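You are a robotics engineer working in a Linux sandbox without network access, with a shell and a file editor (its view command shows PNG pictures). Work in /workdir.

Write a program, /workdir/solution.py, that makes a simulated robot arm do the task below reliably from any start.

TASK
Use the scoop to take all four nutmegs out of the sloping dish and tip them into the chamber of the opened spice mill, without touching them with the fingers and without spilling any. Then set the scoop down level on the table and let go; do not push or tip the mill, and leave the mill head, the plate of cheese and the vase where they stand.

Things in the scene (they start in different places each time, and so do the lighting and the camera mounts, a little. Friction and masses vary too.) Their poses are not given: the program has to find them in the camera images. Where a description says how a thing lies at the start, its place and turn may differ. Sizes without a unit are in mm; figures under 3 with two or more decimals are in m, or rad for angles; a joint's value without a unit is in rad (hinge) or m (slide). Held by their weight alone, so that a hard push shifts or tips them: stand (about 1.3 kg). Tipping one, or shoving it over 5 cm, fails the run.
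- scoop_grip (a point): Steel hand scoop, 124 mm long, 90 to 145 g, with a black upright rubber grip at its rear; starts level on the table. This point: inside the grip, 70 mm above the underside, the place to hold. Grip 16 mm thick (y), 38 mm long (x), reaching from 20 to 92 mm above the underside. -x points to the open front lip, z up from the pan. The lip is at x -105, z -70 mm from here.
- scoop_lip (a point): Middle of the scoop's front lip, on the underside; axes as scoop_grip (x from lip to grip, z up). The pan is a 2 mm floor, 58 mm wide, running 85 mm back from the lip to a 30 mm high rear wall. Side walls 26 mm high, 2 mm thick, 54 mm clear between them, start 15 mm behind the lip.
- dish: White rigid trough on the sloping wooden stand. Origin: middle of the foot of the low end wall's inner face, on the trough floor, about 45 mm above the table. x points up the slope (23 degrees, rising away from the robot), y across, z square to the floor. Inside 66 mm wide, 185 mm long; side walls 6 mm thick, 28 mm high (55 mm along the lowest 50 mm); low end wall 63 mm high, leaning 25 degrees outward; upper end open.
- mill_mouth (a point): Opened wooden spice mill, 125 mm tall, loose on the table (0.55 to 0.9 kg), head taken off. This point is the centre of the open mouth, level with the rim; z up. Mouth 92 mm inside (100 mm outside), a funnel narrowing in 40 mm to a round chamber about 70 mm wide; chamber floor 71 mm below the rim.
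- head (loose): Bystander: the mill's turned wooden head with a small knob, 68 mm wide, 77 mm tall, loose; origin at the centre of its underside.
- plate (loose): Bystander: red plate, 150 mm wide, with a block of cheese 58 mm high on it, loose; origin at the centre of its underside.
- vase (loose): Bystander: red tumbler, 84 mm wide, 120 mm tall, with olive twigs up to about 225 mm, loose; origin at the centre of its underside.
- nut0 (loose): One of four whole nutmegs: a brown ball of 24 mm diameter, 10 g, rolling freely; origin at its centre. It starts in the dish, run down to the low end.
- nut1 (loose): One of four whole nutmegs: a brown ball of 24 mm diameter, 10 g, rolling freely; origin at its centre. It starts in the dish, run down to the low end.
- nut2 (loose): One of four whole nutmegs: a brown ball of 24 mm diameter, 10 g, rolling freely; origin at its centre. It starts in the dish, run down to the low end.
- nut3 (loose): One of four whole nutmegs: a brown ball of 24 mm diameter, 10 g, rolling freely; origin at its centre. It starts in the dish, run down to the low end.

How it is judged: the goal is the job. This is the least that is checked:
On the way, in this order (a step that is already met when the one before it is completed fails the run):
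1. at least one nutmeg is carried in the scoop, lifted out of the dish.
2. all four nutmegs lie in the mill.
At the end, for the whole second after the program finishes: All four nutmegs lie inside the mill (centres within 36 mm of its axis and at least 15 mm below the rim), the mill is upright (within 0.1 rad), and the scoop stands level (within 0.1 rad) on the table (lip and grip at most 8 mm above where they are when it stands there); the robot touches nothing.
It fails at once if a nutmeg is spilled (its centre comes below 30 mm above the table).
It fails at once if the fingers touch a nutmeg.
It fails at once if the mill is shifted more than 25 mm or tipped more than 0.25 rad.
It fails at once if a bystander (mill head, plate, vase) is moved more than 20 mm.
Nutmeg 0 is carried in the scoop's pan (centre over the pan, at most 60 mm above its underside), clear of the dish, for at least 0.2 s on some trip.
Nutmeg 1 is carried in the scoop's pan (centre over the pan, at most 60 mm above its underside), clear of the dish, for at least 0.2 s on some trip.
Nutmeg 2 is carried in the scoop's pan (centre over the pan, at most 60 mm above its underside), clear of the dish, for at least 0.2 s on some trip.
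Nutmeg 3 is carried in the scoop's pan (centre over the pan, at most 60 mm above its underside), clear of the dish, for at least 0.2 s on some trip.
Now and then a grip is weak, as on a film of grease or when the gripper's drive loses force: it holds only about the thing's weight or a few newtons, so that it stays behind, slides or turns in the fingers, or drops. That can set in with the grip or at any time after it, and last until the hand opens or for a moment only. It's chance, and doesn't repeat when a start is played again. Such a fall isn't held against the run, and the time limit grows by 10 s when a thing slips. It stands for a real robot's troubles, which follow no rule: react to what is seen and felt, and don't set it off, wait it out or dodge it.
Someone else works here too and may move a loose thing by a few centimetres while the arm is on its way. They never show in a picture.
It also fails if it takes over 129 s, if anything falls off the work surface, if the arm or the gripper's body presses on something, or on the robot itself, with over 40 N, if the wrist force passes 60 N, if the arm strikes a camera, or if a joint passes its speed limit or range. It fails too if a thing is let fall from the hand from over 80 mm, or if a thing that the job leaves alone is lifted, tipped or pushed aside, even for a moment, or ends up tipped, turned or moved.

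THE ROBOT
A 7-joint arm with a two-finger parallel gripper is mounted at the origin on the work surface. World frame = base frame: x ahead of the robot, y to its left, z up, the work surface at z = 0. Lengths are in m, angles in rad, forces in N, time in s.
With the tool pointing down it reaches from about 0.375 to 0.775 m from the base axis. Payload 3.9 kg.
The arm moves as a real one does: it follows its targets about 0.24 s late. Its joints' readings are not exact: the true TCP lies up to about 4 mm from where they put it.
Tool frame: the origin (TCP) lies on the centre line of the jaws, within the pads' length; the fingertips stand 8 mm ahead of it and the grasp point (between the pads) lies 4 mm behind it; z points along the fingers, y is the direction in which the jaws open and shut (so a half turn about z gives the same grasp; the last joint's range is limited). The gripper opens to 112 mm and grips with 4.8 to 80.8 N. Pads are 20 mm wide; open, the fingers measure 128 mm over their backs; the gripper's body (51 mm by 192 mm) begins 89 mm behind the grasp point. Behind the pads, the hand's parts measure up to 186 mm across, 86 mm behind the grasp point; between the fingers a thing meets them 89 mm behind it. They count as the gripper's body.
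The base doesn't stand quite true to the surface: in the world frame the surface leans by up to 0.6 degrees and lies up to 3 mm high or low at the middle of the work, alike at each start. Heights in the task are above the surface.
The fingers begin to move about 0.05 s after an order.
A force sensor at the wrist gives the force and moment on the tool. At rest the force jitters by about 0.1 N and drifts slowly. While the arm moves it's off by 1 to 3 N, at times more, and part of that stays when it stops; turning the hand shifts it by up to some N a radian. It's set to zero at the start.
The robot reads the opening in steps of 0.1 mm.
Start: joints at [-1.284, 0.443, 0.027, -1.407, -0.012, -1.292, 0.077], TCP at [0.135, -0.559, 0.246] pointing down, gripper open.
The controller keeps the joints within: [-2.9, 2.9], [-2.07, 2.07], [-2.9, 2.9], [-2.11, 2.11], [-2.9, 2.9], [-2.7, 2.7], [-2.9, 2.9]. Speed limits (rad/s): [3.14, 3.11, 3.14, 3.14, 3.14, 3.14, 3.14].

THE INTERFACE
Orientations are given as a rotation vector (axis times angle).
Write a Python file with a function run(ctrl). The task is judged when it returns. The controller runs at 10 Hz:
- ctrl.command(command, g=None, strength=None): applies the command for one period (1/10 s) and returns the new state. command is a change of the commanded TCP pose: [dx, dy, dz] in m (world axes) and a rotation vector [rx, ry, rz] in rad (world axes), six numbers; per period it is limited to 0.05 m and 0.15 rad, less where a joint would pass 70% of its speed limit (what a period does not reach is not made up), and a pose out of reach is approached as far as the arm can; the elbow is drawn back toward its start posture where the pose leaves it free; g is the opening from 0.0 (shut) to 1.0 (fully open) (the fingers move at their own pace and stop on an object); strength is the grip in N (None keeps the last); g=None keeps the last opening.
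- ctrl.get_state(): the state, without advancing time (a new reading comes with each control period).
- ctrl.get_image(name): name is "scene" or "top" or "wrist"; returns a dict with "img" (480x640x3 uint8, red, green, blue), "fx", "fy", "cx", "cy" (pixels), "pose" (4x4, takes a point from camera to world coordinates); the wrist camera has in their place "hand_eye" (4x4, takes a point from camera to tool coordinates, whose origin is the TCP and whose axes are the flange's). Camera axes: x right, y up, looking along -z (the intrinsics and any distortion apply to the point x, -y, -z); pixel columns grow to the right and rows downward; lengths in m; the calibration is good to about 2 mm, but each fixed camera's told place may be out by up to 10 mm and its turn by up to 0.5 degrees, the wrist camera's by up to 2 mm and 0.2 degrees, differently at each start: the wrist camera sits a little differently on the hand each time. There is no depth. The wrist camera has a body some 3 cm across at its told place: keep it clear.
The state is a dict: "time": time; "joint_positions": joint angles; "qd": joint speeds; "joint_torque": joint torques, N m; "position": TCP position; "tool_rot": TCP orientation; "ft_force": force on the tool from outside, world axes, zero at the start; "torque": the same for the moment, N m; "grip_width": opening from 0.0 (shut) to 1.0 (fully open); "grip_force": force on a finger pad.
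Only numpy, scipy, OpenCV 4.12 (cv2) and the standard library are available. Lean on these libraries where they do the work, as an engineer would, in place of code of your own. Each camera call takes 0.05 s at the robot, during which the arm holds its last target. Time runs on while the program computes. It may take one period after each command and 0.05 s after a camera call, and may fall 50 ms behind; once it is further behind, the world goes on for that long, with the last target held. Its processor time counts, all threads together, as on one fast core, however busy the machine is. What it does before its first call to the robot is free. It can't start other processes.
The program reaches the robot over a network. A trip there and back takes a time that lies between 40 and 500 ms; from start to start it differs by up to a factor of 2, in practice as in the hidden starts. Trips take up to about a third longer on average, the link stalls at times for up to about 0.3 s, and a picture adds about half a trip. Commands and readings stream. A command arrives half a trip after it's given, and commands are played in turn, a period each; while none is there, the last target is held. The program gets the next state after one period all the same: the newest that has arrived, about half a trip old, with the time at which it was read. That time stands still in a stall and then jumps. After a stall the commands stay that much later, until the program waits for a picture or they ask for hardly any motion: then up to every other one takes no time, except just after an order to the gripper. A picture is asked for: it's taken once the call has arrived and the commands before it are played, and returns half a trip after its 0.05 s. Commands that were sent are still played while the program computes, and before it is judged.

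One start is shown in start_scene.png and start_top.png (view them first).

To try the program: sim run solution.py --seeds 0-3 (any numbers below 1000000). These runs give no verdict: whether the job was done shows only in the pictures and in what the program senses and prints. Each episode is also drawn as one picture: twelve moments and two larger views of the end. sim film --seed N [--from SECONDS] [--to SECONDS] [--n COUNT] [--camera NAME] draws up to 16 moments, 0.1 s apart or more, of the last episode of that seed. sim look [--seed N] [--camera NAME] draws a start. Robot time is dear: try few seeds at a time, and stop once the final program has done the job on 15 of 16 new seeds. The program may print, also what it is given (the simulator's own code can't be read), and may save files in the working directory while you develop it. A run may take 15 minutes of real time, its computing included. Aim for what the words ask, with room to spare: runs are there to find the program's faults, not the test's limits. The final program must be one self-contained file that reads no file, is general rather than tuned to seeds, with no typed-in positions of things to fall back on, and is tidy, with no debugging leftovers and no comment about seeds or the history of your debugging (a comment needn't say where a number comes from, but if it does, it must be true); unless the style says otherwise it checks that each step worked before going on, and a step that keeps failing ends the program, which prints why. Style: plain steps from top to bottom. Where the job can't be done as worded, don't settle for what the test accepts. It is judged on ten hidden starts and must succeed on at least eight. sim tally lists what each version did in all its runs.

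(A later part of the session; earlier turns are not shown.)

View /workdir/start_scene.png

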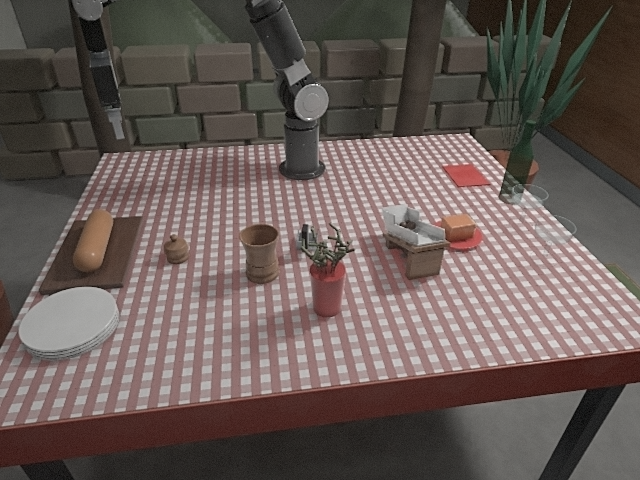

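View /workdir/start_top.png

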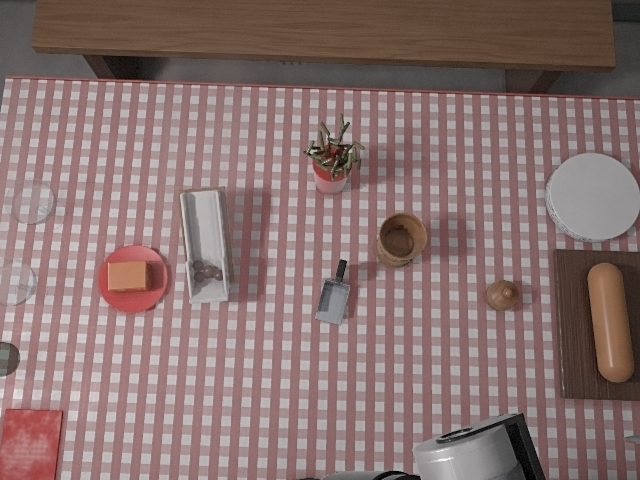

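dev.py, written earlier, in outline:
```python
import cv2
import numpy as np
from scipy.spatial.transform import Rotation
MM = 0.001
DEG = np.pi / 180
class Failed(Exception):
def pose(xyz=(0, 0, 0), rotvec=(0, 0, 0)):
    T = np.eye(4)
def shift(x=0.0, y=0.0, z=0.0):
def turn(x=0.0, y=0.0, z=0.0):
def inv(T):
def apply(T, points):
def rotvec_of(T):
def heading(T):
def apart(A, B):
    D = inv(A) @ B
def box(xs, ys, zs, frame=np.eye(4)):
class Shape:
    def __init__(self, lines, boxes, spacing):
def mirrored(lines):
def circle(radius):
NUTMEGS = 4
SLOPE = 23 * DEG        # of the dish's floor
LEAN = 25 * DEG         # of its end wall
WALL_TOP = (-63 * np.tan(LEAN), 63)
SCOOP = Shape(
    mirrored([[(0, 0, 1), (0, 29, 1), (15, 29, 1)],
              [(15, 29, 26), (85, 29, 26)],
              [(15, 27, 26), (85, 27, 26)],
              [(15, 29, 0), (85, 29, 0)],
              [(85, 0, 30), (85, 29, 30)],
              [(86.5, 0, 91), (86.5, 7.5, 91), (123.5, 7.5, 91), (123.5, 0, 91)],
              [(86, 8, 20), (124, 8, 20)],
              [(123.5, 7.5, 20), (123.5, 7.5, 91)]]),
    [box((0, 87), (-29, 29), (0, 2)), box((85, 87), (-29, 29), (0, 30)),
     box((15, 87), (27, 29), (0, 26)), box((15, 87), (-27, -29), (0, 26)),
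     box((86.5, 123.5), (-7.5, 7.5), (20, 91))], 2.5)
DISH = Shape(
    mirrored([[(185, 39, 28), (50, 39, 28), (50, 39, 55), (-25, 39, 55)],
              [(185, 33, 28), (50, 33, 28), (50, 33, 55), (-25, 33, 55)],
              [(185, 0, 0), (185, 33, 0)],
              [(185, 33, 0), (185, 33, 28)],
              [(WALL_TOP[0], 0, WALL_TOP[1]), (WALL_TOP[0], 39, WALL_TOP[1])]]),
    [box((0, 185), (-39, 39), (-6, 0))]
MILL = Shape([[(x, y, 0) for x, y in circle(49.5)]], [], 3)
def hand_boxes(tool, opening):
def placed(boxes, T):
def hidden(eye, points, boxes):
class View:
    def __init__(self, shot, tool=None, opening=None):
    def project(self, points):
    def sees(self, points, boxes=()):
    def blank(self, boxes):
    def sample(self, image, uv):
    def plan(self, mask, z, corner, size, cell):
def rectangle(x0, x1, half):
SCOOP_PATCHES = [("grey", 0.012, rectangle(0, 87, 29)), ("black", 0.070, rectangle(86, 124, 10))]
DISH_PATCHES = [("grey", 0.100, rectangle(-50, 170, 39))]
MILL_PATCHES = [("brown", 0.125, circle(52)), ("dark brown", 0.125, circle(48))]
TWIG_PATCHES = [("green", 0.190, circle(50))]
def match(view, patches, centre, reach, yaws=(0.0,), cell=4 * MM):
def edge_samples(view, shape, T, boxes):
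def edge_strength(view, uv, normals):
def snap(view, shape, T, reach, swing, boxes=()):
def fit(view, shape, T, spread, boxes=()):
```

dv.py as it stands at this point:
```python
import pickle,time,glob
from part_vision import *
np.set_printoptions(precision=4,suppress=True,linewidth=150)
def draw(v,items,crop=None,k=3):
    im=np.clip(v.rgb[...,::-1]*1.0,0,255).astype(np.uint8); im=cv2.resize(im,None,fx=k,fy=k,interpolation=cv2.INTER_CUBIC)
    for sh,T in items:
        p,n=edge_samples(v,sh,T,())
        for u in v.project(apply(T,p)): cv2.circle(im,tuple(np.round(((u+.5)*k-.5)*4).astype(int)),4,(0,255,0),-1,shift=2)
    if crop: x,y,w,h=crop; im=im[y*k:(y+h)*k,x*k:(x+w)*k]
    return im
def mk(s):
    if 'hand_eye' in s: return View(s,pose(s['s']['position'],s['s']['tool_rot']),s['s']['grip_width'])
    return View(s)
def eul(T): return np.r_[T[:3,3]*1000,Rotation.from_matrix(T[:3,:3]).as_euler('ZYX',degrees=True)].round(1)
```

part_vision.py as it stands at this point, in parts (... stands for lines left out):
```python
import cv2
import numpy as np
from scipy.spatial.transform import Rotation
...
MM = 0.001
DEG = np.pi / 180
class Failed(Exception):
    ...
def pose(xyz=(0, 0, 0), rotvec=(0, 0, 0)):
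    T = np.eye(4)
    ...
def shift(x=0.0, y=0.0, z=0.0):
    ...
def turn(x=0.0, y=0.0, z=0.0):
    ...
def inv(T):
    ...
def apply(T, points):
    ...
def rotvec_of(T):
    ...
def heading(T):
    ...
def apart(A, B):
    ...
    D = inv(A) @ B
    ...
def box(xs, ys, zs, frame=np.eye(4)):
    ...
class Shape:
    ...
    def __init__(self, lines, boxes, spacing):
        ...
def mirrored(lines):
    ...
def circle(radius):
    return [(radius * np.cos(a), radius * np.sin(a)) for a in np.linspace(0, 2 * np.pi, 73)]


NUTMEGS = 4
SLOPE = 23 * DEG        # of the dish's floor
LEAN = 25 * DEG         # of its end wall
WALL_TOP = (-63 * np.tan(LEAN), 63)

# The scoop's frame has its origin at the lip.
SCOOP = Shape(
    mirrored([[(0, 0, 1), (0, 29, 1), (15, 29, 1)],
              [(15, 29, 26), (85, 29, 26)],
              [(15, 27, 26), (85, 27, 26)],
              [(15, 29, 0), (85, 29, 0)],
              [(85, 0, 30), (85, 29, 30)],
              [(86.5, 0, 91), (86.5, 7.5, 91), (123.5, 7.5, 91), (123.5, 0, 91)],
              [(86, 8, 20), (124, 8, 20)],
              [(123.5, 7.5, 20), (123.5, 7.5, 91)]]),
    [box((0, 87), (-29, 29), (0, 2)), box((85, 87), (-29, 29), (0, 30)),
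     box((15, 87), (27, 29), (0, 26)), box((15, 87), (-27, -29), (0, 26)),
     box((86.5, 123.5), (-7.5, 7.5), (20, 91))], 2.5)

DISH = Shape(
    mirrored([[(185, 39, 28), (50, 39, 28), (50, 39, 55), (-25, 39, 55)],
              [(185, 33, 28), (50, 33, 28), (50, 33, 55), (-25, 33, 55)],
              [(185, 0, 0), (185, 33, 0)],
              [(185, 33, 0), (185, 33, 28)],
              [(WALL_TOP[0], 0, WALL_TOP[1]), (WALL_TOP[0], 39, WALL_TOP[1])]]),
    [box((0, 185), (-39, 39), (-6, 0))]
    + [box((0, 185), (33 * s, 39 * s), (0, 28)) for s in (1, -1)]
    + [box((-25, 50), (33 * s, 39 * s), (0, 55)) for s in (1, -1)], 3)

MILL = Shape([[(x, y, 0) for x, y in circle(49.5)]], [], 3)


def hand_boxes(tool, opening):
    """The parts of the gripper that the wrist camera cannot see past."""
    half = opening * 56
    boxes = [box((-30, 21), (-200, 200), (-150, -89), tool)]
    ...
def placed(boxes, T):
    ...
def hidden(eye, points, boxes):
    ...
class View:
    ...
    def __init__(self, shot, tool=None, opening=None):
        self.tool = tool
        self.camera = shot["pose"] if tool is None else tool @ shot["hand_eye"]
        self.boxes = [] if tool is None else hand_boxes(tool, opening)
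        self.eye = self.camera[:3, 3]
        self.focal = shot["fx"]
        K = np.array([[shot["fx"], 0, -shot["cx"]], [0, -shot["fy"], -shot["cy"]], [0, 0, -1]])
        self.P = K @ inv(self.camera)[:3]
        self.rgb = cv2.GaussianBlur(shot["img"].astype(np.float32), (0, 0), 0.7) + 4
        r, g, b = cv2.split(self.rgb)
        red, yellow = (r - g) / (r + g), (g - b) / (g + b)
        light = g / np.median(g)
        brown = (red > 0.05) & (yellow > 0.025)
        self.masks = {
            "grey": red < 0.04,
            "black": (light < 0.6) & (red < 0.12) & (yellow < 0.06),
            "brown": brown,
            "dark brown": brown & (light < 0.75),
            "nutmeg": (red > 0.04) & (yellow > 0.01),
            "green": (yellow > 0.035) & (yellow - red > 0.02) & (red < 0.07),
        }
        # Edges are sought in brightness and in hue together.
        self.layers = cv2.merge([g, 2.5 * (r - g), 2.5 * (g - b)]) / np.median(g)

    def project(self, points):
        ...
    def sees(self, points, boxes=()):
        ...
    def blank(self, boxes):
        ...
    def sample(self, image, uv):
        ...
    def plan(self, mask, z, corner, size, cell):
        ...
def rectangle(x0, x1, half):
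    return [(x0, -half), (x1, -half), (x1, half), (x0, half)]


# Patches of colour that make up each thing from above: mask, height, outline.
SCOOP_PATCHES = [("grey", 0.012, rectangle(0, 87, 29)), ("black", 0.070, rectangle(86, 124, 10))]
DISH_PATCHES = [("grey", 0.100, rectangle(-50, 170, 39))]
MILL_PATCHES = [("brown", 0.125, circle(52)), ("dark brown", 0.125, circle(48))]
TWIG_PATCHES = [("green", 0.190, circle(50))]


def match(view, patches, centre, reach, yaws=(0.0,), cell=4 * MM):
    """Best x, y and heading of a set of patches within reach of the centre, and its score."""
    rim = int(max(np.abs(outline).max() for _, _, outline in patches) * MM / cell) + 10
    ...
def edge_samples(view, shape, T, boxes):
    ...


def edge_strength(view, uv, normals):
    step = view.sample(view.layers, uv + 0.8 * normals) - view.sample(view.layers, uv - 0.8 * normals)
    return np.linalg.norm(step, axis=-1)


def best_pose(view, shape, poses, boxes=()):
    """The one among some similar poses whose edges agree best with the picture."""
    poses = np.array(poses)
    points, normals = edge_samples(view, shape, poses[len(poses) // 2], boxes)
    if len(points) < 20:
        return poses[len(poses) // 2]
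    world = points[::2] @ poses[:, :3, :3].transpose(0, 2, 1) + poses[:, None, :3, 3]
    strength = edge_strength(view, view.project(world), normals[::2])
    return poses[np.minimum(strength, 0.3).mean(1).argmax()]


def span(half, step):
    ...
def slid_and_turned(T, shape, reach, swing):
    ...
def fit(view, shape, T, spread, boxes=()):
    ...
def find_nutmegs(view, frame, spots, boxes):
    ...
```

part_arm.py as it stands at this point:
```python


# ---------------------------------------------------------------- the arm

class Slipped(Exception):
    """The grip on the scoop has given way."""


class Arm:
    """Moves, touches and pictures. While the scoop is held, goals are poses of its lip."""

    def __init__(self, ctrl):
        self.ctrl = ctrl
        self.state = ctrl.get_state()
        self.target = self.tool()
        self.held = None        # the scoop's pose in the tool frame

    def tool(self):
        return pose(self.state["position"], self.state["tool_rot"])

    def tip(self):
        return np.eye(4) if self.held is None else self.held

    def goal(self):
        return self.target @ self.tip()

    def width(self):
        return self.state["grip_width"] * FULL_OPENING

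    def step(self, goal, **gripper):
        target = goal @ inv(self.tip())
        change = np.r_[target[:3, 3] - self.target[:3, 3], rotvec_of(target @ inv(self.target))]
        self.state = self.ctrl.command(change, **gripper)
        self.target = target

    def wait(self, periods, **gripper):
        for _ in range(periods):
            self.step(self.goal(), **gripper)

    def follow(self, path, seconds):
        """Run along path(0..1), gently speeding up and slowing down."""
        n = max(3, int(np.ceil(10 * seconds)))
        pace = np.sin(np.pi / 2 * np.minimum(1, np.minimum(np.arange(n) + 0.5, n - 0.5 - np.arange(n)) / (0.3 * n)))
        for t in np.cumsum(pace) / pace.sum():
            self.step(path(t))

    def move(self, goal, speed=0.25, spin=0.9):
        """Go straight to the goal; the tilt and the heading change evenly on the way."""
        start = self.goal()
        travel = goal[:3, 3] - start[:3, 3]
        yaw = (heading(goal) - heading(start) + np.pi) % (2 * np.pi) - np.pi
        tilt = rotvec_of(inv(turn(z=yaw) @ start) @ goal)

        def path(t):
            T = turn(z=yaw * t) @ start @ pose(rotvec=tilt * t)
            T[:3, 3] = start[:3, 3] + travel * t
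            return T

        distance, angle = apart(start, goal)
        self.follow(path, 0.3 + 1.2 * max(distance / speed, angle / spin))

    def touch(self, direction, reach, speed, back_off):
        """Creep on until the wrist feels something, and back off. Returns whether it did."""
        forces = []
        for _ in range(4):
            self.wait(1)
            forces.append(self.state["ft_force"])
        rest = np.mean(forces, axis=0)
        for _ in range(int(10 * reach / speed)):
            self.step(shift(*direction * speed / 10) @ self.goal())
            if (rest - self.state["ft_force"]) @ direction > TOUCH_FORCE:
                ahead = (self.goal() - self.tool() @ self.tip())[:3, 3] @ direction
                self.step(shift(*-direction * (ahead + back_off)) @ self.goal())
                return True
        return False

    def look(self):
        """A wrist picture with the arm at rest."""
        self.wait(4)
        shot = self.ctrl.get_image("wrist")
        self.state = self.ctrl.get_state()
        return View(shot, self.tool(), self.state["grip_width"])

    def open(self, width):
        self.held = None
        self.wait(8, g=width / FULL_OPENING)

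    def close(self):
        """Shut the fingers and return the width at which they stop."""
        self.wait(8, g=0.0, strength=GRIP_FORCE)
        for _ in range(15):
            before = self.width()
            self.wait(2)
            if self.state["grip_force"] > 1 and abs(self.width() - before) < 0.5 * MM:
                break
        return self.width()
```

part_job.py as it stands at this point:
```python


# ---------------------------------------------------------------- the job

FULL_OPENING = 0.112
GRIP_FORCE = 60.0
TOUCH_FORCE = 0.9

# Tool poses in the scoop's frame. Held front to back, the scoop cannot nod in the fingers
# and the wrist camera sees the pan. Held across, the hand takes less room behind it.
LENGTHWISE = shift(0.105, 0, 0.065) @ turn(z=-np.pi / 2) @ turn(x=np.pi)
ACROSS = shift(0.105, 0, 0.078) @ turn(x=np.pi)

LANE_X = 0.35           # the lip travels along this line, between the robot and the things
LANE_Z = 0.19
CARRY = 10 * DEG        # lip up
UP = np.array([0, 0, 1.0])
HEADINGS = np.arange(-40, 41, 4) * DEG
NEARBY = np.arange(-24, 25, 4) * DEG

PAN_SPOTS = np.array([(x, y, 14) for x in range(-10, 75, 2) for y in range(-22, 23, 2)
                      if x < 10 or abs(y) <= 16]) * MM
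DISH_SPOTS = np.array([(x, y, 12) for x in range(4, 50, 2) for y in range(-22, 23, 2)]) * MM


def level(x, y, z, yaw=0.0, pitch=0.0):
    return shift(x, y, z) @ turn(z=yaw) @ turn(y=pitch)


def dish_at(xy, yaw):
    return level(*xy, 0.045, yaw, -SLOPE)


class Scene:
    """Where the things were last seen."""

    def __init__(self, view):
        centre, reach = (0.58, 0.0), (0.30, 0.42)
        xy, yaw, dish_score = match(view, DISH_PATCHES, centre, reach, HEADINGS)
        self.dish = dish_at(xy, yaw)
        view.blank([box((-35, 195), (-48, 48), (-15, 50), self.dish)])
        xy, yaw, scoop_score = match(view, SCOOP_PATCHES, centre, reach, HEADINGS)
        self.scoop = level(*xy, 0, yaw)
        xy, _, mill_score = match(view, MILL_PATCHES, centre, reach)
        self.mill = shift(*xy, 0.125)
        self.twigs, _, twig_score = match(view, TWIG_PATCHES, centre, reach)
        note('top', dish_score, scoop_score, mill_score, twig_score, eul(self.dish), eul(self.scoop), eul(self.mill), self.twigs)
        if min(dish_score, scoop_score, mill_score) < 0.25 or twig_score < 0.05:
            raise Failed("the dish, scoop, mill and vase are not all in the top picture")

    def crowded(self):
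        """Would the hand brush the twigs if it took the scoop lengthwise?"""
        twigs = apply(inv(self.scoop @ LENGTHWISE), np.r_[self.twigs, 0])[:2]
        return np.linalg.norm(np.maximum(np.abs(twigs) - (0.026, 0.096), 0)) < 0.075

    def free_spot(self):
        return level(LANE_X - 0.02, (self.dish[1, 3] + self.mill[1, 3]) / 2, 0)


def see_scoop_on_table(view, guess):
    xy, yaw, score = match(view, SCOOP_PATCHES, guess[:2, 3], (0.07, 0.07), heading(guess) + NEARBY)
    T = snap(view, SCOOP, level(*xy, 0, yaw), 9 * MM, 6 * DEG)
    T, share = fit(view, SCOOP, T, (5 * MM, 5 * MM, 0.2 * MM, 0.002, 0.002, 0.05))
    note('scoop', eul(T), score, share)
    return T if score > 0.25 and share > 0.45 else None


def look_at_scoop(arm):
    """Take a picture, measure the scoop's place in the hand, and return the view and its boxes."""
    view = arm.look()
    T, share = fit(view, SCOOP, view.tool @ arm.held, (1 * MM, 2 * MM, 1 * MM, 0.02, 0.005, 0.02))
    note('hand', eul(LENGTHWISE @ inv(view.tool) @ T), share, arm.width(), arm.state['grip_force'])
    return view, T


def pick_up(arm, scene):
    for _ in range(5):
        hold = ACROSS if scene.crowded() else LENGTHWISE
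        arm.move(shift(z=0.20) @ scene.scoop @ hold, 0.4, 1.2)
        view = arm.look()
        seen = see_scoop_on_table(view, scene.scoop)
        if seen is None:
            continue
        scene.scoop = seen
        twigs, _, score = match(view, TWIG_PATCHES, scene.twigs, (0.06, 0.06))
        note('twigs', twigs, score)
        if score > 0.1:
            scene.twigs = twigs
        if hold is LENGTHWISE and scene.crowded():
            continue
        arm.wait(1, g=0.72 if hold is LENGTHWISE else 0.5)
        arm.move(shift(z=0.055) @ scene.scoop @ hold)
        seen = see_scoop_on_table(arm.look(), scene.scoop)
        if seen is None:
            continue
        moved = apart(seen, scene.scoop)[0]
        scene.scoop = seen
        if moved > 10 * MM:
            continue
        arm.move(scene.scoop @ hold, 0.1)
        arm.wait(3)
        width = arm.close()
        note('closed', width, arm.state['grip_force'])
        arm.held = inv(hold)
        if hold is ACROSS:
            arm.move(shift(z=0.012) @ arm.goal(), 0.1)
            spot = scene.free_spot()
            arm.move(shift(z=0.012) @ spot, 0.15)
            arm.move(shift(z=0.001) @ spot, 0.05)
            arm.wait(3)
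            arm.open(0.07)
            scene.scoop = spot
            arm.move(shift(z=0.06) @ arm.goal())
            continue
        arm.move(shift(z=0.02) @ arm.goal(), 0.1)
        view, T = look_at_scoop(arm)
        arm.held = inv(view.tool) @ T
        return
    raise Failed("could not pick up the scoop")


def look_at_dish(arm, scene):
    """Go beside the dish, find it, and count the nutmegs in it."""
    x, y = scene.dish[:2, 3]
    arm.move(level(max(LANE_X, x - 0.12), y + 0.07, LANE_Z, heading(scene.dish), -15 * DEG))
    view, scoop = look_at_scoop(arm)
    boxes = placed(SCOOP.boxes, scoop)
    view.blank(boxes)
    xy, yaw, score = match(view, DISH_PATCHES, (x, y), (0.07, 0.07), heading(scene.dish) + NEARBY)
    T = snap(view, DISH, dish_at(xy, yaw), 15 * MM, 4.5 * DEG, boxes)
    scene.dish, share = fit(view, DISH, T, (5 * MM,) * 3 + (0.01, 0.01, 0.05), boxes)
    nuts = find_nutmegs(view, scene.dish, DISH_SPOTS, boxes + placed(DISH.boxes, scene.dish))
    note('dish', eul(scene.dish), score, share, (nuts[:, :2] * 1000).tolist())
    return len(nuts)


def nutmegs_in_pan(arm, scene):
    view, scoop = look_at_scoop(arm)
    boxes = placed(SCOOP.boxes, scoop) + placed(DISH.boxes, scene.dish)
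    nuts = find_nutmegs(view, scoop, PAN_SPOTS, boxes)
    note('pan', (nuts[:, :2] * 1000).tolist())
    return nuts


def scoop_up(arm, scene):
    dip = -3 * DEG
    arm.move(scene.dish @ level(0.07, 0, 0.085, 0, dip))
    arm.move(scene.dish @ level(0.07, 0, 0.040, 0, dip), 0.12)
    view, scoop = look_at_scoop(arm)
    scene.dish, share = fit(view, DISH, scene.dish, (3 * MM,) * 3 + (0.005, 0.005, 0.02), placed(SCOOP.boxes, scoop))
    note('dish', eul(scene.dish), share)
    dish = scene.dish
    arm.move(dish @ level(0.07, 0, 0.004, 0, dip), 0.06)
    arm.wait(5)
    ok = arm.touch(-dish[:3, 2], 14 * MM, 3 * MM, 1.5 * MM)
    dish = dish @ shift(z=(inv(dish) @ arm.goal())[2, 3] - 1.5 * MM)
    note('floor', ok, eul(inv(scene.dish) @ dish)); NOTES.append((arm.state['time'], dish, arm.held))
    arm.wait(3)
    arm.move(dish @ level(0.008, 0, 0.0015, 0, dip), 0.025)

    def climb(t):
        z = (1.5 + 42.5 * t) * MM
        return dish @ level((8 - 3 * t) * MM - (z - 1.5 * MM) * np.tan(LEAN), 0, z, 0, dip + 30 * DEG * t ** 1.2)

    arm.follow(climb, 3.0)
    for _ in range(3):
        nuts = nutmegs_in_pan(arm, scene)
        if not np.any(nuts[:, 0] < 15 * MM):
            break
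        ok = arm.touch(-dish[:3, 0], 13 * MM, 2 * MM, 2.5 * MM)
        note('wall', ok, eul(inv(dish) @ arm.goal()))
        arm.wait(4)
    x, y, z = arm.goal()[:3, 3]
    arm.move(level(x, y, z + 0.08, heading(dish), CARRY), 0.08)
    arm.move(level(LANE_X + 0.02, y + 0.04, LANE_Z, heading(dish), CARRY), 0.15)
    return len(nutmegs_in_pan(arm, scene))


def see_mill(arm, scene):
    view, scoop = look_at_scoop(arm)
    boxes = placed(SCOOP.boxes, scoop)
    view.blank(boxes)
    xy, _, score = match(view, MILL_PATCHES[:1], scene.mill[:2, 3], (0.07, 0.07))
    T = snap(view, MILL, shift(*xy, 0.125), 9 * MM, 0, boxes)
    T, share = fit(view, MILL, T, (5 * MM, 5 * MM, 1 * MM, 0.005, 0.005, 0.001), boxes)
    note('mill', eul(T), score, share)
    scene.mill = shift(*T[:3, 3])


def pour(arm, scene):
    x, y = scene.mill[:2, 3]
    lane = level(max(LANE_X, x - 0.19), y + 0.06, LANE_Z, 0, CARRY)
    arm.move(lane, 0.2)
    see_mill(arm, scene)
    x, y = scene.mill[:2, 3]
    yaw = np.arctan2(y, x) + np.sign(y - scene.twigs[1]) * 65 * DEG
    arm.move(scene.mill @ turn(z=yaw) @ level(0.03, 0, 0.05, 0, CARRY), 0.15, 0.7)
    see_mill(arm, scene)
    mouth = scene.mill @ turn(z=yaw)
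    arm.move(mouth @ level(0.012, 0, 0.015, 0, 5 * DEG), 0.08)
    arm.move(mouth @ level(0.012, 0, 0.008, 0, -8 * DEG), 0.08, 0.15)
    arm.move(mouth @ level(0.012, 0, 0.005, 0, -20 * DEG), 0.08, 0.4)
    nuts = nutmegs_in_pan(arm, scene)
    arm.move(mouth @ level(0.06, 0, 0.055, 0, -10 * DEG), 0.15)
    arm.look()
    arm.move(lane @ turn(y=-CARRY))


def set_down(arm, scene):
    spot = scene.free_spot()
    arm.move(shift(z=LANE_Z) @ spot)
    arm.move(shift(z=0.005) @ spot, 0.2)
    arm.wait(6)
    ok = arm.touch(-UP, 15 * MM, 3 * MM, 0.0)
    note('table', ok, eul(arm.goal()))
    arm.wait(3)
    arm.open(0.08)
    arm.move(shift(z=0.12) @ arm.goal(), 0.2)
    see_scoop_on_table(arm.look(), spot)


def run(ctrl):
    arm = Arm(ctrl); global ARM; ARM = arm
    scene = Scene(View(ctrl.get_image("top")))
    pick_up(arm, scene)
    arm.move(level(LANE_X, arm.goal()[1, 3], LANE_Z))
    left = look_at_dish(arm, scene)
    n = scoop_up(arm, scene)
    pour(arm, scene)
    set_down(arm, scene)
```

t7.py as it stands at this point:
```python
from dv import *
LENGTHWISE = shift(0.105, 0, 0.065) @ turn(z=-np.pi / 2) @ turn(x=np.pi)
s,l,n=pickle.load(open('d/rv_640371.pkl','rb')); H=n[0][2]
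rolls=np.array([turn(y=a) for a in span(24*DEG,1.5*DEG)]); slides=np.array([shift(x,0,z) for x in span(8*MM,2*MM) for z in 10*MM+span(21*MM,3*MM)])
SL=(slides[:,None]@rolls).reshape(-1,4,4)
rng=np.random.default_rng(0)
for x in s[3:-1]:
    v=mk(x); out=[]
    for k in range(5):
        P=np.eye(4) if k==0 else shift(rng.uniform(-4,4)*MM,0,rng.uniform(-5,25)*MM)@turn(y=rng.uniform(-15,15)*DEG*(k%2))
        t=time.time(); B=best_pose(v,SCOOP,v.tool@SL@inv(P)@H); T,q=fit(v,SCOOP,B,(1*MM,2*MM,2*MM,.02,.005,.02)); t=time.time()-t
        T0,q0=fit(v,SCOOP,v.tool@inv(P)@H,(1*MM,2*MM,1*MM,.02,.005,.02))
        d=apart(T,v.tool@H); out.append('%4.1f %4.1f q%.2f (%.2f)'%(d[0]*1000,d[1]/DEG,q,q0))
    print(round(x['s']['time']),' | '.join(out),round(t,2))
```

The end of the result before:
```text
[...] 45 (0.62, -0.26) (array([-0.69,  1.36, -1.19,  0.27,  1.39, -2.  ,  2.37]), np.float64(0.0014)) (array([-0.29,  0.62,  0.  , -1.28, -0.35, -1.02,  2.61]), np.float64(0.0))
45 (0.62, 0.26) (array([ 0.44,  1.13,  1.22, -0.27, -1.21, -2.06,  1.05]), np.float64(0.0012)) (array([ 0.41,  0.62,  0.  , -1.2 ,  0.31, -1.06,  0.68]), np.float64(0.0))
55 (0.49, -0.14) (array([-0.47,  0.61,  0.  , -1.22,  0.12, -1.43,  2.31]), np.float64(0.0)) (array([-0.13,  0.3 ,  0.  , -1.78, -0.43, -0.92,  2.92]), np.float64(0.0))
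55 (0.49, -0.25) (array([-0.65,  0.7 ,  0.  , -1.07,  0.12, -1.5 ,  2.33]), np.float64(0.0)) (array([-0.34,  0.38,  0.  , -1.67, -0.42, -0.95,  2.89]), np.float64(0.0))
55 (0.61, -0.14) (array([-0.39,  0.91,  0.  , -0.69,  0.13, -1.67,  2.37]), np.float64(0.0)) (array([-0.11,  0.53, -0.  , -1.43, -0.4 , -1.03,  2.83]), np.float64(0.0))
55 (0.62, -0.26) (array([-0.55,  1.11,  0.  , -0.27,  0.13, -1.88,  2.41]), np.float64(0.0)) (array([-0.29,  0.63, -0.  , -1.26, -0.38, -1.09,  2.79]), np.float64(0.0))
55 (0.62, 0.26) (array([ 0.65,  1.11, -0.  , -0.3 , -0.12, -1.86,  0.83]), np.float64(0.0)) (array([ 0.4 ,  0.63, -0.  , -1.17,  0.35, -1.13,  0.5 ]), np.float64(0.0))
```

```bash
cd /workdir; python3 - <<'E'
s=open('part_vision.py').read()
s='''"""Scoop four nutmegs out of the sloping dish and tip them into the spice mill.

The top camera gives rough places; the wrist camera refines each one by fitting the thing's
edges. The scoop slides down the dish under the nutmegs, climbs the end wall while it tilts
back, and touches that wall so that they roll into the pan. The steps are at the end of the file.
"""
'''+s
s=s.replace('''def best_pose(view, shape, poses, boxes=()):''','''def grip_cover(view, poses):
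    """For each pose of the scoop, how much of its grip falls on black in the picture."""
    world = GRIP_POINTS @ poses[:, :3, :3].transpose(0, 2, 1) + poses[:, None, :3, 3]
    return view.sample(view.masks["black"].astype(np.float32), view.project(world)).mean(1)


def best_pose(view, shape, poses, boxes=(), bonus=0.0):''')
s=s.replace("return poses[np.minimum(strength, 0.3).mean(1).argmax()]","return poses[(np.minimum(strength, 0.3).mean(1) + bonus).argmax()]")
s=s.replace('''DISH = Shape(''','''GRIP_POINTS = np.array([(x, y, z) for x in range(92, 119, 4) for y in (-6.5, 6.5) for z in (25, 89)]) * MM

DISH = Shape(''')
s=s.replace('''        self.focal =''','''        self.focal =''')
open('part_vision.py','w').write(s)
E
cat > part_arm.py <<'E'


# ---------------------------------------------------------------- the arm

FULL_OPENING = 0.112
GRIP_FORCE = 60.0
TOUCH_FORCE = 0.9
BUMP_FORCE = 35.0


class Slipped(Exception):
    """The grip on the scoop has given way."""


class Arm:
    """Moves, touches and pictures. While the scoop is held, goals are poses of its lip."""

    def __init__(self, ctrl):
        self.ctrl = ctrl
        self.state = ctrl.get_state()
        self.target = self.tool()
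        self.held = None            # the scoop's pose in the tool frame
        self.held_width = 0.0
        self.firm = False           # no slip since the fingers closed
        self.carry_on = False       # a slip is no reason to stop while the scoop is still held

    def tool(self):
        return pose(self.state["position"], self.state["tool_rot"])

    def tip(self):
        return np.eye(4) if self.held is None else self.held

    def goal(self):
        return self.target @ self.tip()

    def width(self):
        return self.state["grip_width"] * FULL_OPENING

    def send(self, target, **gripper):
        change = np.r_[target[:3, 3] - self.target[:3, 3], rotvec_of(target @ inv(self.target))]
        self.state = self.ctrl.command(change, **gripper)
        self.target = target

    def step(self, goal, **gripper):
        """One period toward the goal, minding the wrist force and the grip."""
        self.send(goal @ inv(self.tip()), **gripper)
        force = self.state["ft_force"]
        if np.linalg.norm(force) > BUMP_FORCE:
            self.send(shift(*force / np.linalg.norm(force) * 0.01) @ self.tool())
            raise Failed("the hand ran into something")
        if self.held is not None:
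            if self.width() < self.held_width - 6 * MM:
                raise Slipped("the scoop left the fingers")
            if self.state["grip_force"] < 0.3 * GRIP_FORCE:
                self.slipping("the grip lost its force")

    def slipping(self, why):
        if self.firm:
            self.firm = False
            if not self.carry_on:
                raise Slipped(why)
            print(f"{why}; carrying on")

    def wait(self, periods, **gripper):
        for _ in range(periods):
            self.step(self.goal(), **gripper)

    def follow(self, path, seconds):
        """Run along path(0..1), gently speeding up and slowing down."""
        n = max(3, int(np.ceil(10 * seconds)))
        middles = (np.arange(n) + 0.5) / n
        pace = np.sin(np.pi / 2 * np.minimum(1, np.minimum(middles, 1 - middles) / 0.3))
        for t in np.cumsum(pace) / pace.sum():
            self.step(path(t))

    def move(self, goal, speed=0.25, spin=0.9):
        """Go straight to the goal; the tilt and the heading change evenly on the way."""
        start = self.goal()
        travel = goal[:3, 3] - start[:3, 3]
        yaw = (heading(goal) - heading(start) + np.pi) % (2 * np.pi) - np.pi
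        tilt = rotvec_of(inv(turn(z=yaw) @ start) @ goal)

        def path(t):
            T = turn(z=yaw * t) @ start @ pose(rotvec=tilt * t)
            T[:3, 3] = start[:3, 3] + travel * t
            return T

        distance, angle = apart(start, goal)
        self.follow(path, 0.3 + 1.2 * max(distance / speed, angle / spin))

    def touch(self, direction, reach, speed, back_off):
        """Creep on until the wrist feels something, then back off.

        Returns the pose at which it was felt, or None.
        """
        forces = []
        for _ in range(4):
            self.wait(1)
            forces.append(self.state["ft_force"])
        rest = np.mean(forces, axis=0)
        for _ in range(int(10 * reach / speed)):
            self.step(shift(*direction * speed / 10) @ self.goal())
            if (rest - self.state["ft_force"]) @ direction > TOUCH_FORCE:
                contact = self.tool() @ self.tip()
                ahead = (self.goal() - contact)[:3, 3] @ direction
                self.step(shift(*-direction * (ahead + back_off)) @ self.goal())
                return contact
        return None

    def look(self):
        """A wrist picture with the arm at rest."""
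        self.wait(4)
        shot = self.ctrl.get_image("wrist")
        self.state = self.ctrl.get_state()
        distance, angle = apart(self.tool(), self.target)
        if distance > 8 * MM or angle > 2 * DEG:        # the arm could not follow all the way
            note('RESYNC', distance, angle, self.state['joint_positions'])
            self.target = self.tool()
        return View(shot, self.tool(), self.state["grip_width"])

    def open(self, width=FULL_OPENING):
        self.held = None
        self.carry_on = False
        self.wait(6, g=width / FULL_OPENING)
        for _ in range(20):
            if self.width() > min(width, 0.07) - 3 * MM:
                return
            self.wait(1)
        raise Failed("the fingers do not open")

    def grasp(self, hold, thickness):
        """Shut the fingers on the scoop's grip; hold is the tool's pose in the scoop's frame."""
        self.wait(8, g=0.0, strength=GRIP_FORCE)
        for _ in range(12):
            before = self.width()
            self.wait(2)
            if self.width() < thickness + 10 * MM and abs(self.width() - before) < 0.3 * MM:
                break
        self.held, self.held_width, self.firm = inv(hold), thickness, True
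        note('closed', self.width(), self.state['grip_force'])
        if abs(self.width() - thickness) > 4 * MM:
            raise Slipped("the fingers did not close squarely on the grip")
        self.wait(1)
E
cat > part_job.py <<'E'


# ---------------------------------------------------------------- finding the things

# Tool poses in the scoop's frame. Held lengthwise, the scoop's pitch is set by the pads and
# the wrist camera sees the pan. Held across, the hand takes less room behind it.
LENGTHWISE = shift(0.105, 0, 0.065) @ turn(z=-np.pi / 2) @ turn(x=np.pi)
ACROSS = shift(0.105, 0, 0.078) @ turn(x=np.pi)

LANE_X = 0.35           # the lip travels along this line, between the robot and the things
LANE_Z = 0.19

# Where a nutmeg's centre can be, in the scoop's frame and in the dish's.
PAN_SPOTS = np.array([(x, y, 14) for x in range(-10, 75, 2) for y in range(-22, 23, 2)
                      if x < 10 or abs(y) <= 16]) * MM
DISH_SPOTS = np.array([(x, y, 12) for x in range(4, 60, 2) for y in range(-22, 23, 2)]) * MM

# How the scoop can shift between the pads, in the tool frame.
SLIPS = np.array([shift(x, 0, z + 12 * MM) @ turn(y=roll) for x in span(8 * MM, 2 * MM)
                  for z in span(21 * MM, 3 * MM) for roll in span(24 * DEG, 1.5 * DEG)])


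def place(x, y, z, yaw=0.0, pitch=0.0):
    """A pose whose x axis has this heading; a positive pitch raises the scoop's lip."""
    return shift(x, y, z) @ turn(z=yaw) @ turn(y=pitch)


def on_dish_floor(x, y=0.0, yaw=0.0):
    """The scoop lying in the dish; for x below zero its lip rests on the end wall."""
    z = max(0.0, -x / np.tan(LEAN))
    return place(x, y, z, yaw, np.arcsin(z / 0.087))


class Scene:
    """Where the things were last seen, starting from the top picture."""

    def __init__(self, view):
        centre, reach, headings = (0.58, 0.0), (0.30, 0.42), span(40 * DEG, 4 * DEG)
        xy, yaw, dish_score = match(view, DISH_PATCHES, centre, reach, headings)
        self.dish = place(*xy, DISH_Z, yaw, -SLOPE)
        view.blank(placed(DISH_BULK, self.dish))
        xy, yaw, scoop_score = match(view, SCOOP_PATCHES, centre, reach, headings)
        self.scoop = place(*xy, 0, yaw)
        xy, _, mill_score = match(view, MILL_PATCHES, centre, reach)
        self.mill = shift(*xy, MILL_Z)
        self.twigs, _, twig_score = match(view, TWIG_PATCHES, centre, reach)
        note('top', dish_score, scoop_score, mill_score, twig_score, eul(self.dish)[[0,1,3]], eul(self.scoop)[[0,1,3]], eul(self.mill)[:2], self.twigs)
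        if min(dish_score, scoop_score, mill_score) < 0.25 or twig_score < 0.05:
            raise Failed("the dish, scoop, mill and vase are not all in the top picture")

    def over_dish(self, scoop):
        x, y, _ = apply(inv(self.dish), scoop[:3, 3])
        return -0.04 < x < 0.13 and abs(y) < 0.02

    def crowded(self):
        """Would the hand brush the twigs if it took the scoop lengthwise from the table?"""
        twigs = apply(inv(self.scoop @ LENGTHWISE), np.r_[self.twigs, 0])[:2]
        gap = np.linalg.norm(np.maximum(np.abs(twigs) - (0.026, 0.096), 0))
        return gap < 0.075 and not self.over_dish(self.scoop)

    def free_spot(self):
        return place(LANE_X - 0.02, (self.dish[1, 3] + self.mill[1, 3]) / 2, 0)


def see_scoop(view, scene, reach, swing):
    """Find the scoop, lying in the dish or standing on the table. Returns whether it is seen."""
    if scene.over_dish(scene.scoop):
        poses = scene.dish @ np.array([on_dish_floor(x * MM, y * MM, yaw * DEG) for x in range(-22, 90)
                                       for y in range(-6, 7, 2) for yaw in (-3, 0, 3)])
        T = best_pose(view, SCOOP, poses, bonus=0.3 * grip_cover(view, poses))
        T, share = fit(view, SCOOP, T, (3 * MM, 3 * MM, 1 * MM, 0.01, 0.01, 0.03))
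        note('scoop in dish', eul(inv(scene.dish) @ T), share, grip_cover(view, T[None])[0])
        if share > 0.45 and grip_cover(view, T[None])[0] > 0.8:
            scene.scoop = T
            return True
    view.blank(placed(DISH_BULK, scene.dish) + view.boxes[1:])
    xy, yaw, score = match(view, SCOOP_PATCHES, scene.scoop[:2, 3], (reach, reach),
                           heading(scene.scoop) + span(swing, 4 * DEG))
    poses = slid_and_turned(place(*xy, 0, yaw), SCOOP, 9 * MM, 7.5 * DEG)
    T = best_pose(view, SCOOP, poses, bonus=0.1 * grip_cover(view, poses))
    T, share = fit(view, SCOOP, T, (5 * MM, 5 * MM, 0.2 * MM, 0.002, 0.002, 0.05))
    note('scoop', eul(T), score, share, grip_cover(view, T[None])[0])
    if score < 0.25 or share < 0.5:
        return False
    scene.scoop = T
    return True


def look_with_scoop(arm, just_taken=False):
    """Take a picture and check that the scoop sits in the hand as before.

    Returns the view and the scoop's pose in it.
    """
    view = arm.look()
    expected = view.tool @ arm.held
    spread = (1 * MM, 2 * MM, 1.5 * MM, 0.02, 0.005, 0.02)
    T, share = fit(view, SCOOP, expected, spread)
    note('hand', eul(LENGTHWISE @ inv(view.tool) @ T), share, grip_cover(view, T[None])[0], arm.width(), arm.state['grip_force'])
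    if share < 0.5 or grip_cover(view, T[None])[0] < 0.9:
        poses = view.tool @ SLIPS @ inv(LENGTHWISE)
        T = best_pose(view, SCOOP, poses, bonus=0.3 * grip_cover(view, poses))
        T, share = fit(view, SCOOP, T, spread)
        note('hand search', eul(LENGTHWISE @ inv(view.tool) @ T), share, grip_cover(view, T[None])[0])
    distance, angle = apart(T, expected)
    moved = distance > 5 * MM or angle > 4 * DEG
    if moved or just_taken:
        arm.held = inv(view.tool) @ T
    if moved:
        arm.slipping("the scoop has shifted in the fingers")
    return view, view.tool @ arm.held


def see_dish(view, scene, scoop):
    """Find the dish near its last place, and count the nutmegs in it."""
    boxes = placed(SCOOP.boxes, scoop)
    view.blank(boxes)
    xy, yaw, score = match(view, DISH_PATCHES, scene.dish[:2, 3], (0.07, 0.07),
                           heading(scene.dish) + span(20 * DEG, 4 * DEG))
    T = best_pose(view, DISH, slid_and_turned(place(*xy, DISH_Z, yaw, -SLOPE), DISH, 15 * MM, 4.5 * DEG), boxes)
    T, share = fit(view, DISH, T, (5 * MM, 5 * MM, 5 * MM, 0.01, 0.01, 0.05), boxes)
    note('dish', eul(T), score, share)
    if score < 0.3 or share < 0.6:
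        return None
    scene.dish = T
    return count_in_dish(view, scene, scoop)


def count_in_dish(view, scene, scoop):
    nuts = find_nutmegs(view, scene.dish, DISH_SPOTS, placed(SCOOP.boxes, scoop) + placed(DISH.boxes, scene.dish))
    note('in dish', (nuts[:, :2] * 1000).round().astype(int).tolist())
    return len(nuts)


def nutmegs_in_pan(view, scene, scoop, from_x):
    """How far behind the lip each nutmeg in the pan lies."""
    boxes = placed(SCOOP.boxes, scoop) + placed(DISH.boxes, scene.dish)
    nuts = find_nutmegs(view, scoop, PAN_SPOTS[PAN_SPOTS[:, 0] >= from_x], boxes)
    note('pan', (nuts[:, :2] * 1000).round().astype(int).tolist())
    return nuts[:, 0]


def see_mill(view, scene, scoop):
    """Find the mill's rim near its last place. Returns whether it is seen."""
    boxes = placed(SCOOP.boxes, scoop)
    view.blank(boxes + view.boxes[1:])
    xy, _, score = match(view, MILL_PATCHES, scene.mill[:2, 3], (0.07, 0.07))
    T = best_pose(view, MILL, slid_and_turned(shift(*xy, MILL_Z), MILL, 18 * MM, 0), boxes)
    T, share = fit(view, MILL, T, (5 * MM, 5 * MM, 1 * MM, 0.005, 0.005, 0.001), boxes)
    note('mill', eul(T)[:3], score, share)
    if score < 0.15 or share < 0.6:
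        return False
    scene.mill = shift(*T[:2, 3], MILL_Z)
    return True


# ---------------------------------------------------------------- the steps

DIP = -2 * DEG          # the lip leads, a little lower than the heel
CARRY = 12 * DEG        # lip up, so that the nutmegs lie at the back


def reach_for_scoop(arm, scene):
    """Bring the open fingers round the grip, looking twice on the way. Returns the hold."""
    for _ in range(5):
        hold = ACROSS if scene.crowded() else LENGTHWISE
        arm.move(shift(z=0.21) @ scene.scoop @ hold, 0.4, 1.2)
        view = arm.look()
        twigs, _, score = match(view, TWIG_PATCHES, scene.twigs, (0.06, 0.06))
        note('twigs', twigs, score)
        if score > 0.1:
            scene.twigs = twigs
        if not see_scoop(view, scene, 0.14, 60 * DEG) or (hold is LENGTHWISE and scene.crowded()):
            continue
        before = scene.scoop
        arm.wait(1, g=1.0 if hold is LENGTHWISE else 0.5)
        arm.move(before @ shift(z=0.055) @ hold)
        if see_scoop(arm.look(), scene, 0.07, 24 * DEG) and apart(before, scene.scoop)[0] < 12 * MM:
            arm.move(scene.scoop @ hold, 0.1)
            arm.wait(2)
            return hold
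    raise Failed("the scoop is not to be found upright and at rest")


def pick_up(arm, scene):
    """Take the scoop lengthwise, first moving it out from under the twigs if need be."""
    for _ in range(4):
        if reach_for_scoop(arm, scene) is LENGTHWISE:
            break
        arm.grasp(ACROSS, 16 * MM)
        arm.move(shift(z=0.010) @ scene.scoop, 0.1)
        arm.move(shift(z=0.010) @ scene.free_spot(), 0.15)
        scene.scoop = scene.free_spot()
        arm.move(shift(z=0.002) @ scene.scoop, 0.05)
        arm.wait(2)
        arm.open(0.056)
        arm.move(shift(z=0.05) @ arm.goal())
    else:
        raise Failed("the scoop cannot be brought clear of the twigs")
    arm.grasp(LENGTHWISE, 38 * MM)
    if scene.over_dish(scene.scoop):        # leave any nutmegs behind in the dish
        x = (inv(scene.dish) @ scene.scoop)[0, 3]
        arm.move(scene.dish @ place(max(x, 0.02), 0, 0.006, 0, DIP), 0.05, 0.3)
        arm.move(scene.dish @ place(0.07, 0, 0.015, 0, DIP), 0.05)
    else:
        arm.move(shift(z=0.02) @ scene.scoop, 0.1)
    look_with_scoop(arm, just_taken=True)
    arm.move(shift(z=LANE_Z - arm.goal()[2, 3]) @ arm.goal(), 0.2)


def let_go_after_slip(arm, scene):
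    """Rest the scoop in the dish or on the table, if it is still in the hand, and open."""
    arm.firm, arm.carry_on = False, True
    try:
        scoop = arm.goal()
        x, _, z = (inv(scene.dish) @ scoop)[:3, 3]
        if scene.over_dish(scoop) and z < 0.06:
            arm.move(scene.dish @ place(max(x, 0.012), 0, 0.003), 0.05, 0.3)
        elif scoop[2, 3] < 0.04:
            arm.move(place(*scoop[:2, 3], 0.002, heading(scoop)), 0.1)
        else:
            arm.move(shift(z=LANE_Z - scoop[2, 3]) @ scoop, 0.2)
            arm.move(shift(z=LANE_Z) @ scene.free_spot())
            arm.move(shift(z=0.003) @ scene.free_spot(), 0.15)
        arm.wait(3)
    except Slipped:
        pass
    scoop = arm.tool() @ arm.held
    if scene.over_dish(scoop):
        scene.scoop = scene.dish @ on_dish_floor(0.02)
    else:
        scene.scoop = place(*scoop[:2, 3], 0, heading(scoop))
    arm.open(arm.held_width + 0.04)
    arm.move(arm.goal() @ shift(z=-0.05))


def inspect_dish(arm, scene):
    """Go beside the dish, find it, and return the number of nutmegs in it."""
    for aside in (0.07, 0.09, 0.05):
        x, y = scene.dish[:2, 3]
        arm.move(place(max(LANE_X, x - 0.12), y + aside, LANE_Z, heading(scene.dish), -15 * DEG))
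        view, scoop = look_with_scoop(arm)
        count = see_dish(view, scene, scoop)
        if count is not None:
            return count
    raise Failed("the wrist camera does not find the dish")


def scoop_up(arm, scene):
    """Load the scoop and bring it to the lane. Returns the nutmegs aboard and left behind."""
    # Line up inside the dish and feel for its floor.
    arm.move(scene.dish @ place(0.07, 0, 0.085, 0, DIP))
    arm.move(scene.dish @ place(0.07, 0, 0.040, 0, DIP), 0.12)
    view, scoop = look_with_scoop(arm)
    dish, share = fit(view, DISH, scene.dish, (3 * MM, 3 * MM, 3 * MM, 0.005, 0.005, 0.02), placed(SCOOP.boxes, scoop))
    note('dish', eul(dish), share)
    if share < 0.6:
        arm.move(scene.dish @ place(0.07, 0, 0.085, 0, DIP))
        return 0, NUTMEGS
    scene.dish = dish
    arm.move(dish @ place(0.07, 0, 0.003, 0, DIP), 0.06)
    arm.wait(5)
    contact = arm.touch(-dish[:3, 2], 14 * MM, 2.5 * MM, 7 * MM)
    if contact is None:
        raise Slipped("the lip did not meet the dish's floor")
    dish = dish @ shift(z=(inv(dish) @ contact)[2, 3])
    note('floor', eul(inv(scene.dish) @ dish)[2]); NOTES.append((arm.state['time'], dish, arm.held))
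    arm.wait(4)

    # Slide under the nutmegs. Short of the corner there is room for those beside the pan's walls.
    def slide(t):
        return dish @ place((70 - 61 * t) * MM, 0, max(1.5, 7 - 14 * t) * MM, 0, DIP)

    # Climb the end wall, tilting back as fast as the heel clears the floor.
    def climb(t):
        rise = 42.5 * t * MM
        return dish @ place((9 - 5 * t) * MM - rise * np.tan(LEAN), 0, 1.5 * MM + rise, 0, DIP + 29 * DEG * t ** 1.2)

    arm.follow(slide, 3.2)
    arm.follow(climb, 3.0)

    # Close the gap to the wall, so that the nutmegs lying in it roll over the lip.
    for _ in range(3):
        view, scoop = look_with_scoop(arm)
        if not np.any(nutmegs_in_pan(view, scene, scoop, -10 * MM) < 3 * MM):
            break
        c = arm.touch(-dish[:3, 0], 12 * MM, 2 * MM, 2.5 * MM)
        note('wall', None if c is None else eul(inv(dish) @ c))
        arm.wait(3)

    # Lift out, and count from beside the dish.
    arm.carry_on = True
    x, y, z = arm.goal()[:3, 3]
    arm.move(place(x - 0.015, y, z + 0.08, heading(dish), CARRY), 0.08)
    arm.move(place(max(LANE_X, x - 0.13), y + 0.07, LANE_Z, heading(dish), CARRY), 0.15)
    view, scoop = look_with_scoop(arm)
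    return len(nutmegs_in_pan(view, scene, scoop, 10 * MM)), count_in_dish(view, scene, scoop)


def pour(arm, scene):
    """Tip the scoop's load into the mill and return to the lane."""
    arm.move(place(LANE_X + 0.03, arm.goal()[1, 3], LANE_Z, 0, CARRY), 0.2) if arm.goal()[0, 3] > 0.5 else None
    for _ in range(4):
        x, y = scene.mill[:2, 3]
        lane = place(max(LANE_X, x - 0.20), y + 0.06, LANE_Z, 0, CARRY)
        arm.move(lane, 0.2, 0.7)
        view, scoop = look_with_scoop(arm)
        if not see_mill(view, scene, scoop):
            continue
        # The grip swings away from the vase, and further round for a mill at arm's length.
        before = scene.mill
        x, y = before[:2, 3]
        swing = np.interp(np.hypot(x, y), (0.55, 0.65), (40 * DEG, 58 * DEG))
        yaw = np.arctan2(y, x) + np.sign(y - scene.twigs[1]) * swing
        arm.move(before @ turn(z=yaw) @ place(0.015, 0, 0.04, 0, 8 * DEG), 0.15, 0.7)
        view, scoop = look_with_scoop(arm)
        if see_mill(view, scene, scoop) and apart(before, scene.mill)[0] < 0.05:
            break
    else:
        raise Failed("the wrist camera does not find the mill")
    mouth = scene.mill @ turn(z=yaw)
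    arm.move(mouth @ place(0.012, 0, 0.016, 0, 5 * DEG), 0.08)
    arm.move(mouth @ place(0.012, 0, 0.008, 0, -8 * DEG), 0.08, 0.15)
    for tilt in (20, 30, 40):
        arm.move(mouth @ place(0.012, 0, 0.005, 0, -tilt * DEG), 0.08, 0.4)
        arm.wait(2)
        view, scoop = look_with_scoop(arm)
        if len(nutmegs_in_pan(view, scene, scoop, 16 * MM)) == 0:
            break
    else:
        raise Failed("nutmegs stay in the tipped scoop")
    arm.move(mouth @ place(0.04, 0, 0.055, 0, -10 * DEG), 0.15)
    if DEV_LOOK: arm.look()
    arm.move(lane @ turn(y=-CARRY))


def set_down(arm, scene):
    """Stand the scoop on the free spot and take the hand away."""
    arm.carry_on = True
    spot = scene.free_spot()
    arm.move(shift(z=LANE_Z) @ spot)
    arm.move(shift(z=0.004) @ spot, 0.2)
    arm.wait(6)
    c = arm.touch(np.array([0, 0, -1.0]), 12 * MM, 2 * MM, 1 * MM)
    note('table', None if c is None else eul(c))
    arm.open(0.08)
    scene.scoop = spot


def do_job(arm):
    scene = Scene(View(arm.ctrl.get_image("top")))
    poured, left = 0, NUTMEGS
    for _ in range(7):
        try:
            if left:
                if arm.held is None:
                    pick_up(arm, scene)
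                elif not arm.firm:
                    raise Slipped("the grip is no longer to be trusted")
                arm.carry_on = False
                left = inspect_dish(arm, scene)
            if left:
                aboard, behind = scoop_up(arm, scene)
                if aboard:
                    try:
                        pour(arm, scene)
                    finally:
                        poured, left = poured + aboard, behind
            if not left:
                if arm.held is not None:
                    set_down(arm, scene)
                break
        except Slipped as why:
            print(f"{arm.state['time']:.1f} s: {why}")
            let_go_after_slip(arm, scene)
    else:
        raise Failed("too many slips or empty scoops")
    arm.move(shift(z=0.13) @ arm.goal(), 0.2)
    if not see_scoop(arm.look(), scene, 0.14, 60 * DEG):
        raise Failed("the scoop is not seen standing on the table")
    print(f"done: the dish is empty and {poured} nutmegs were tipped into the mill")


def run(ctrl):
    global ARM
    try:
        ARM = Arm(ctrl)
        do_job(ARM)
    except Failed as why:
        print(f"stopped: {why}")
E
sed -i '/if arm.goal()\[0, 3\] > 0.5 else None/d' part_job.py
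python3 - <<'E'
s=open('/workdir/part_vision.py').read()
s=s.replace("WALL_TOP = (","DISH_Z = 0.045\nMILL_Z = 0.125\nWALL_TOP = (")
s=s.replace("MILL = Shape(","DISH_BULK = [box((-35, 195), (-48, 48), (-15, 50))]\n\nMILL = Shape(")
s=s.replace('0.125, circle','MILL_Z, circle')
open('/workdir/part_vision.py','w').write(s)
E
echo "DEV_LOOK=True" >> part_note.py
cat >> part_rec.py <<'E'
        Q=np.array([x['joint_positions'] for x in r.log]); F=np.array([x['ft_force'] for x in r.log]); T=np.array([x['time'] for x in r.log]); Fn=np.linalg.norm(F,axis=1)
        print('q4',Q[:,3].min().round(2),Q[:,3].max().round(2),'q6',Q[:,5].max().round(2),'q7',Q[:,6].min().round(2),Q[:,6].max().round(2),'F>5:',{int(t):int(Fn[T.astype(int)==int(t)].max()) for t in T[Fn>5]})
E
sh mk.sh
cat > t7.py <<'E'
from dev import *
from dv import mk
import pickle
s,l,n=pickle.load(open('d/rv_640371.pkl','rb')); H=n[0][2]
rng=np.random.default_rng(0)
for x in s[3:-1]:
    v=mk(x); out=[]
    for k in range(6):
        P=np.eye(4) if k==0 else shift(rng.uniform(-4,4)*MM,0,-rng.uniform(-5,20)*MM)@turn(y=rng.uniform(-12,12)*DEG*(k%2))
        E=v.tool@P@H
        T0,q0=fit(v,SCOOP,E,(1*MM,2*MM,1.5*MM,.02,.005,.02)); c0=grip_cover(v,T0[None])[0]
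        poses=v.tool@SLIPS@P@H
        T,q=fit(v,SCOOP,best_pose(v,SCOOP,poses,bonus=.3*grip_cover(v,poses)),(1*MM,2*MM,1.5*MM,.02,.005,.02))
        d=apart(T,v.tool@H); d0=apart(T0,v.tool@H); out.append('(%2.0f q%.2f c%.2f) %4.1f %4.1f'%(d0[0]*1000,q0,c0,d[0]*1000,d[1]/DEG))
    print(round(x['s']['time']),' | '.join(out))
E
python3 t7.py
```

```text
10 ( 0 q0.73 c0.94)  0.4  0.4 | ( 7 q0.50 c1.00)  1.6  0.7 | (16 q0.19 c0.75)  0.4  0.4 | (13 q0.46 c0.66)  1.6  0.2 | (16 q0.53 c0.64)  6.4  9.1 | (10 q0.47 c0.75)  1.4  0.6
13 ( 0 q0.80 c0.79)  0.5  0.2 | (17 q0.29 c0.75)  1.0  0.2 | ( 4 q0.75 c0.71)  5.0  3.0 | (12 q0.58 c0.64)  0.3  0.1 | ( 3 q0.81 c0.76)  4.9  3.2 | (15 q0.40 c0.50)  2.1  0.5
16 ( 1 q0.71 c0.75)  5.1  3.3 | ( 6 q0.54 c1.00)  6.1  3.9 | ( 7 q0.56 c0.75)  5.1  3.0 | (22 q0.52 c0.40)  6.2  6.2 | ( 9 q0.32 c0.75)  7.2  4.2 | ( 3 q0.66 c0.75)  5.6  3.7
29 ( 1 q0.67 c0.75)  3.7  3.6 | ( 6 q0.45 c0.75)  3.1  2.0 | (16 q0.31 c0.75) 14.1  5.7 | (23 q0.12 c0.75) 14.6  5.8 | ( 1 q0.67 c0.75)  3.7  3.0 | ( 8 q0.47 c0.96)  4.7  3.8
35 ( 1 q0.65 c0.75)  9.2  4.8 | ( 8 q0.49 c0.97)  6.3  4.2 | ( 2 q0.66 c0.75)  3.8  3.2 | (19 q0.28 c0.75)  7.1  4.5 | (10 q0.48 c0.75)  8.1  4.7 | (19 q0.40 c0.75)  5.5  4.0
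38 ( 1 q0.68 c0.75)  9.4  4.9 | (18 q0.54 c0.51)  5.2  3.8 | ( 7 q0.46 c0.76)  4.1  2.6 | (12 q0.55 c0.50)  7.9  4.5 | (13 q0.49 c0.75) 10.7  5.1 | (11 q0.40 c0.75)  6.2  4.2
45 ( 1 q0.78 c0.72)  7.5  8.8 | (22 q0.19 c0.97)  7.5  9.1 | (20 q0.57 c0.75)  7.6 10.4 | (22 q0.50 c0.63)  7.1  8.6 | ( 5 q0.74 c0.64)  5.6  4.0 | (19 q0.35 c0.75)  7.6 10.4
49 ( 1 q0.83 c0.72)  7.6  9.2 | (12 q0.54 c0.50)  8.0 11.3 | (14 q0.32 c0.75)  8.2 11.3 | (22 q0.12 c0.75)  5.5  4.0 | ( 6 q0.77 c0.54)  8.8 11.2 | (23 q0.07 c0.75)  8.0 11.2
53 ( 1 q0.80 c0.75)  7.1  9.1 | (13 q0.37 c0.50)  5.1  3.9 | ( 2 q0.85 c0.75)  7.7  8.2 | ( 7 q0.59 c1.00)  7.3  8.3 | ( 9 q0.47 c0.75)  7.5  9.0 | (10 q0.61 c1.00)  5.2  3.9
58 ( 1 q0.72 c0.75)  4.6  3.7 | (16 q0.56 c0.74)  6.7  9.8 | ( 4 q0.79 c0.75)  3.8  3.2 | (16 q0.37 c0.90)  7.9  9.5 | (18 q0.42 c0.61)  7.1  8.9 | (13 q0.41 c0.44)  4.0  3.0
60 ( 0 q0.78 c0.75)  6.9  9.0 | (16 q0.21 c1.00)  7.3  8.9 | ( 2 q0.80 c0.75)  7.8  9.9 | (13 q0.26 c0.72)  8.6  9.2 | ( 3 q0.55 c0.65)  9.7  9.0 | (21 q0.47 c0.46)  6.4  8.8
```

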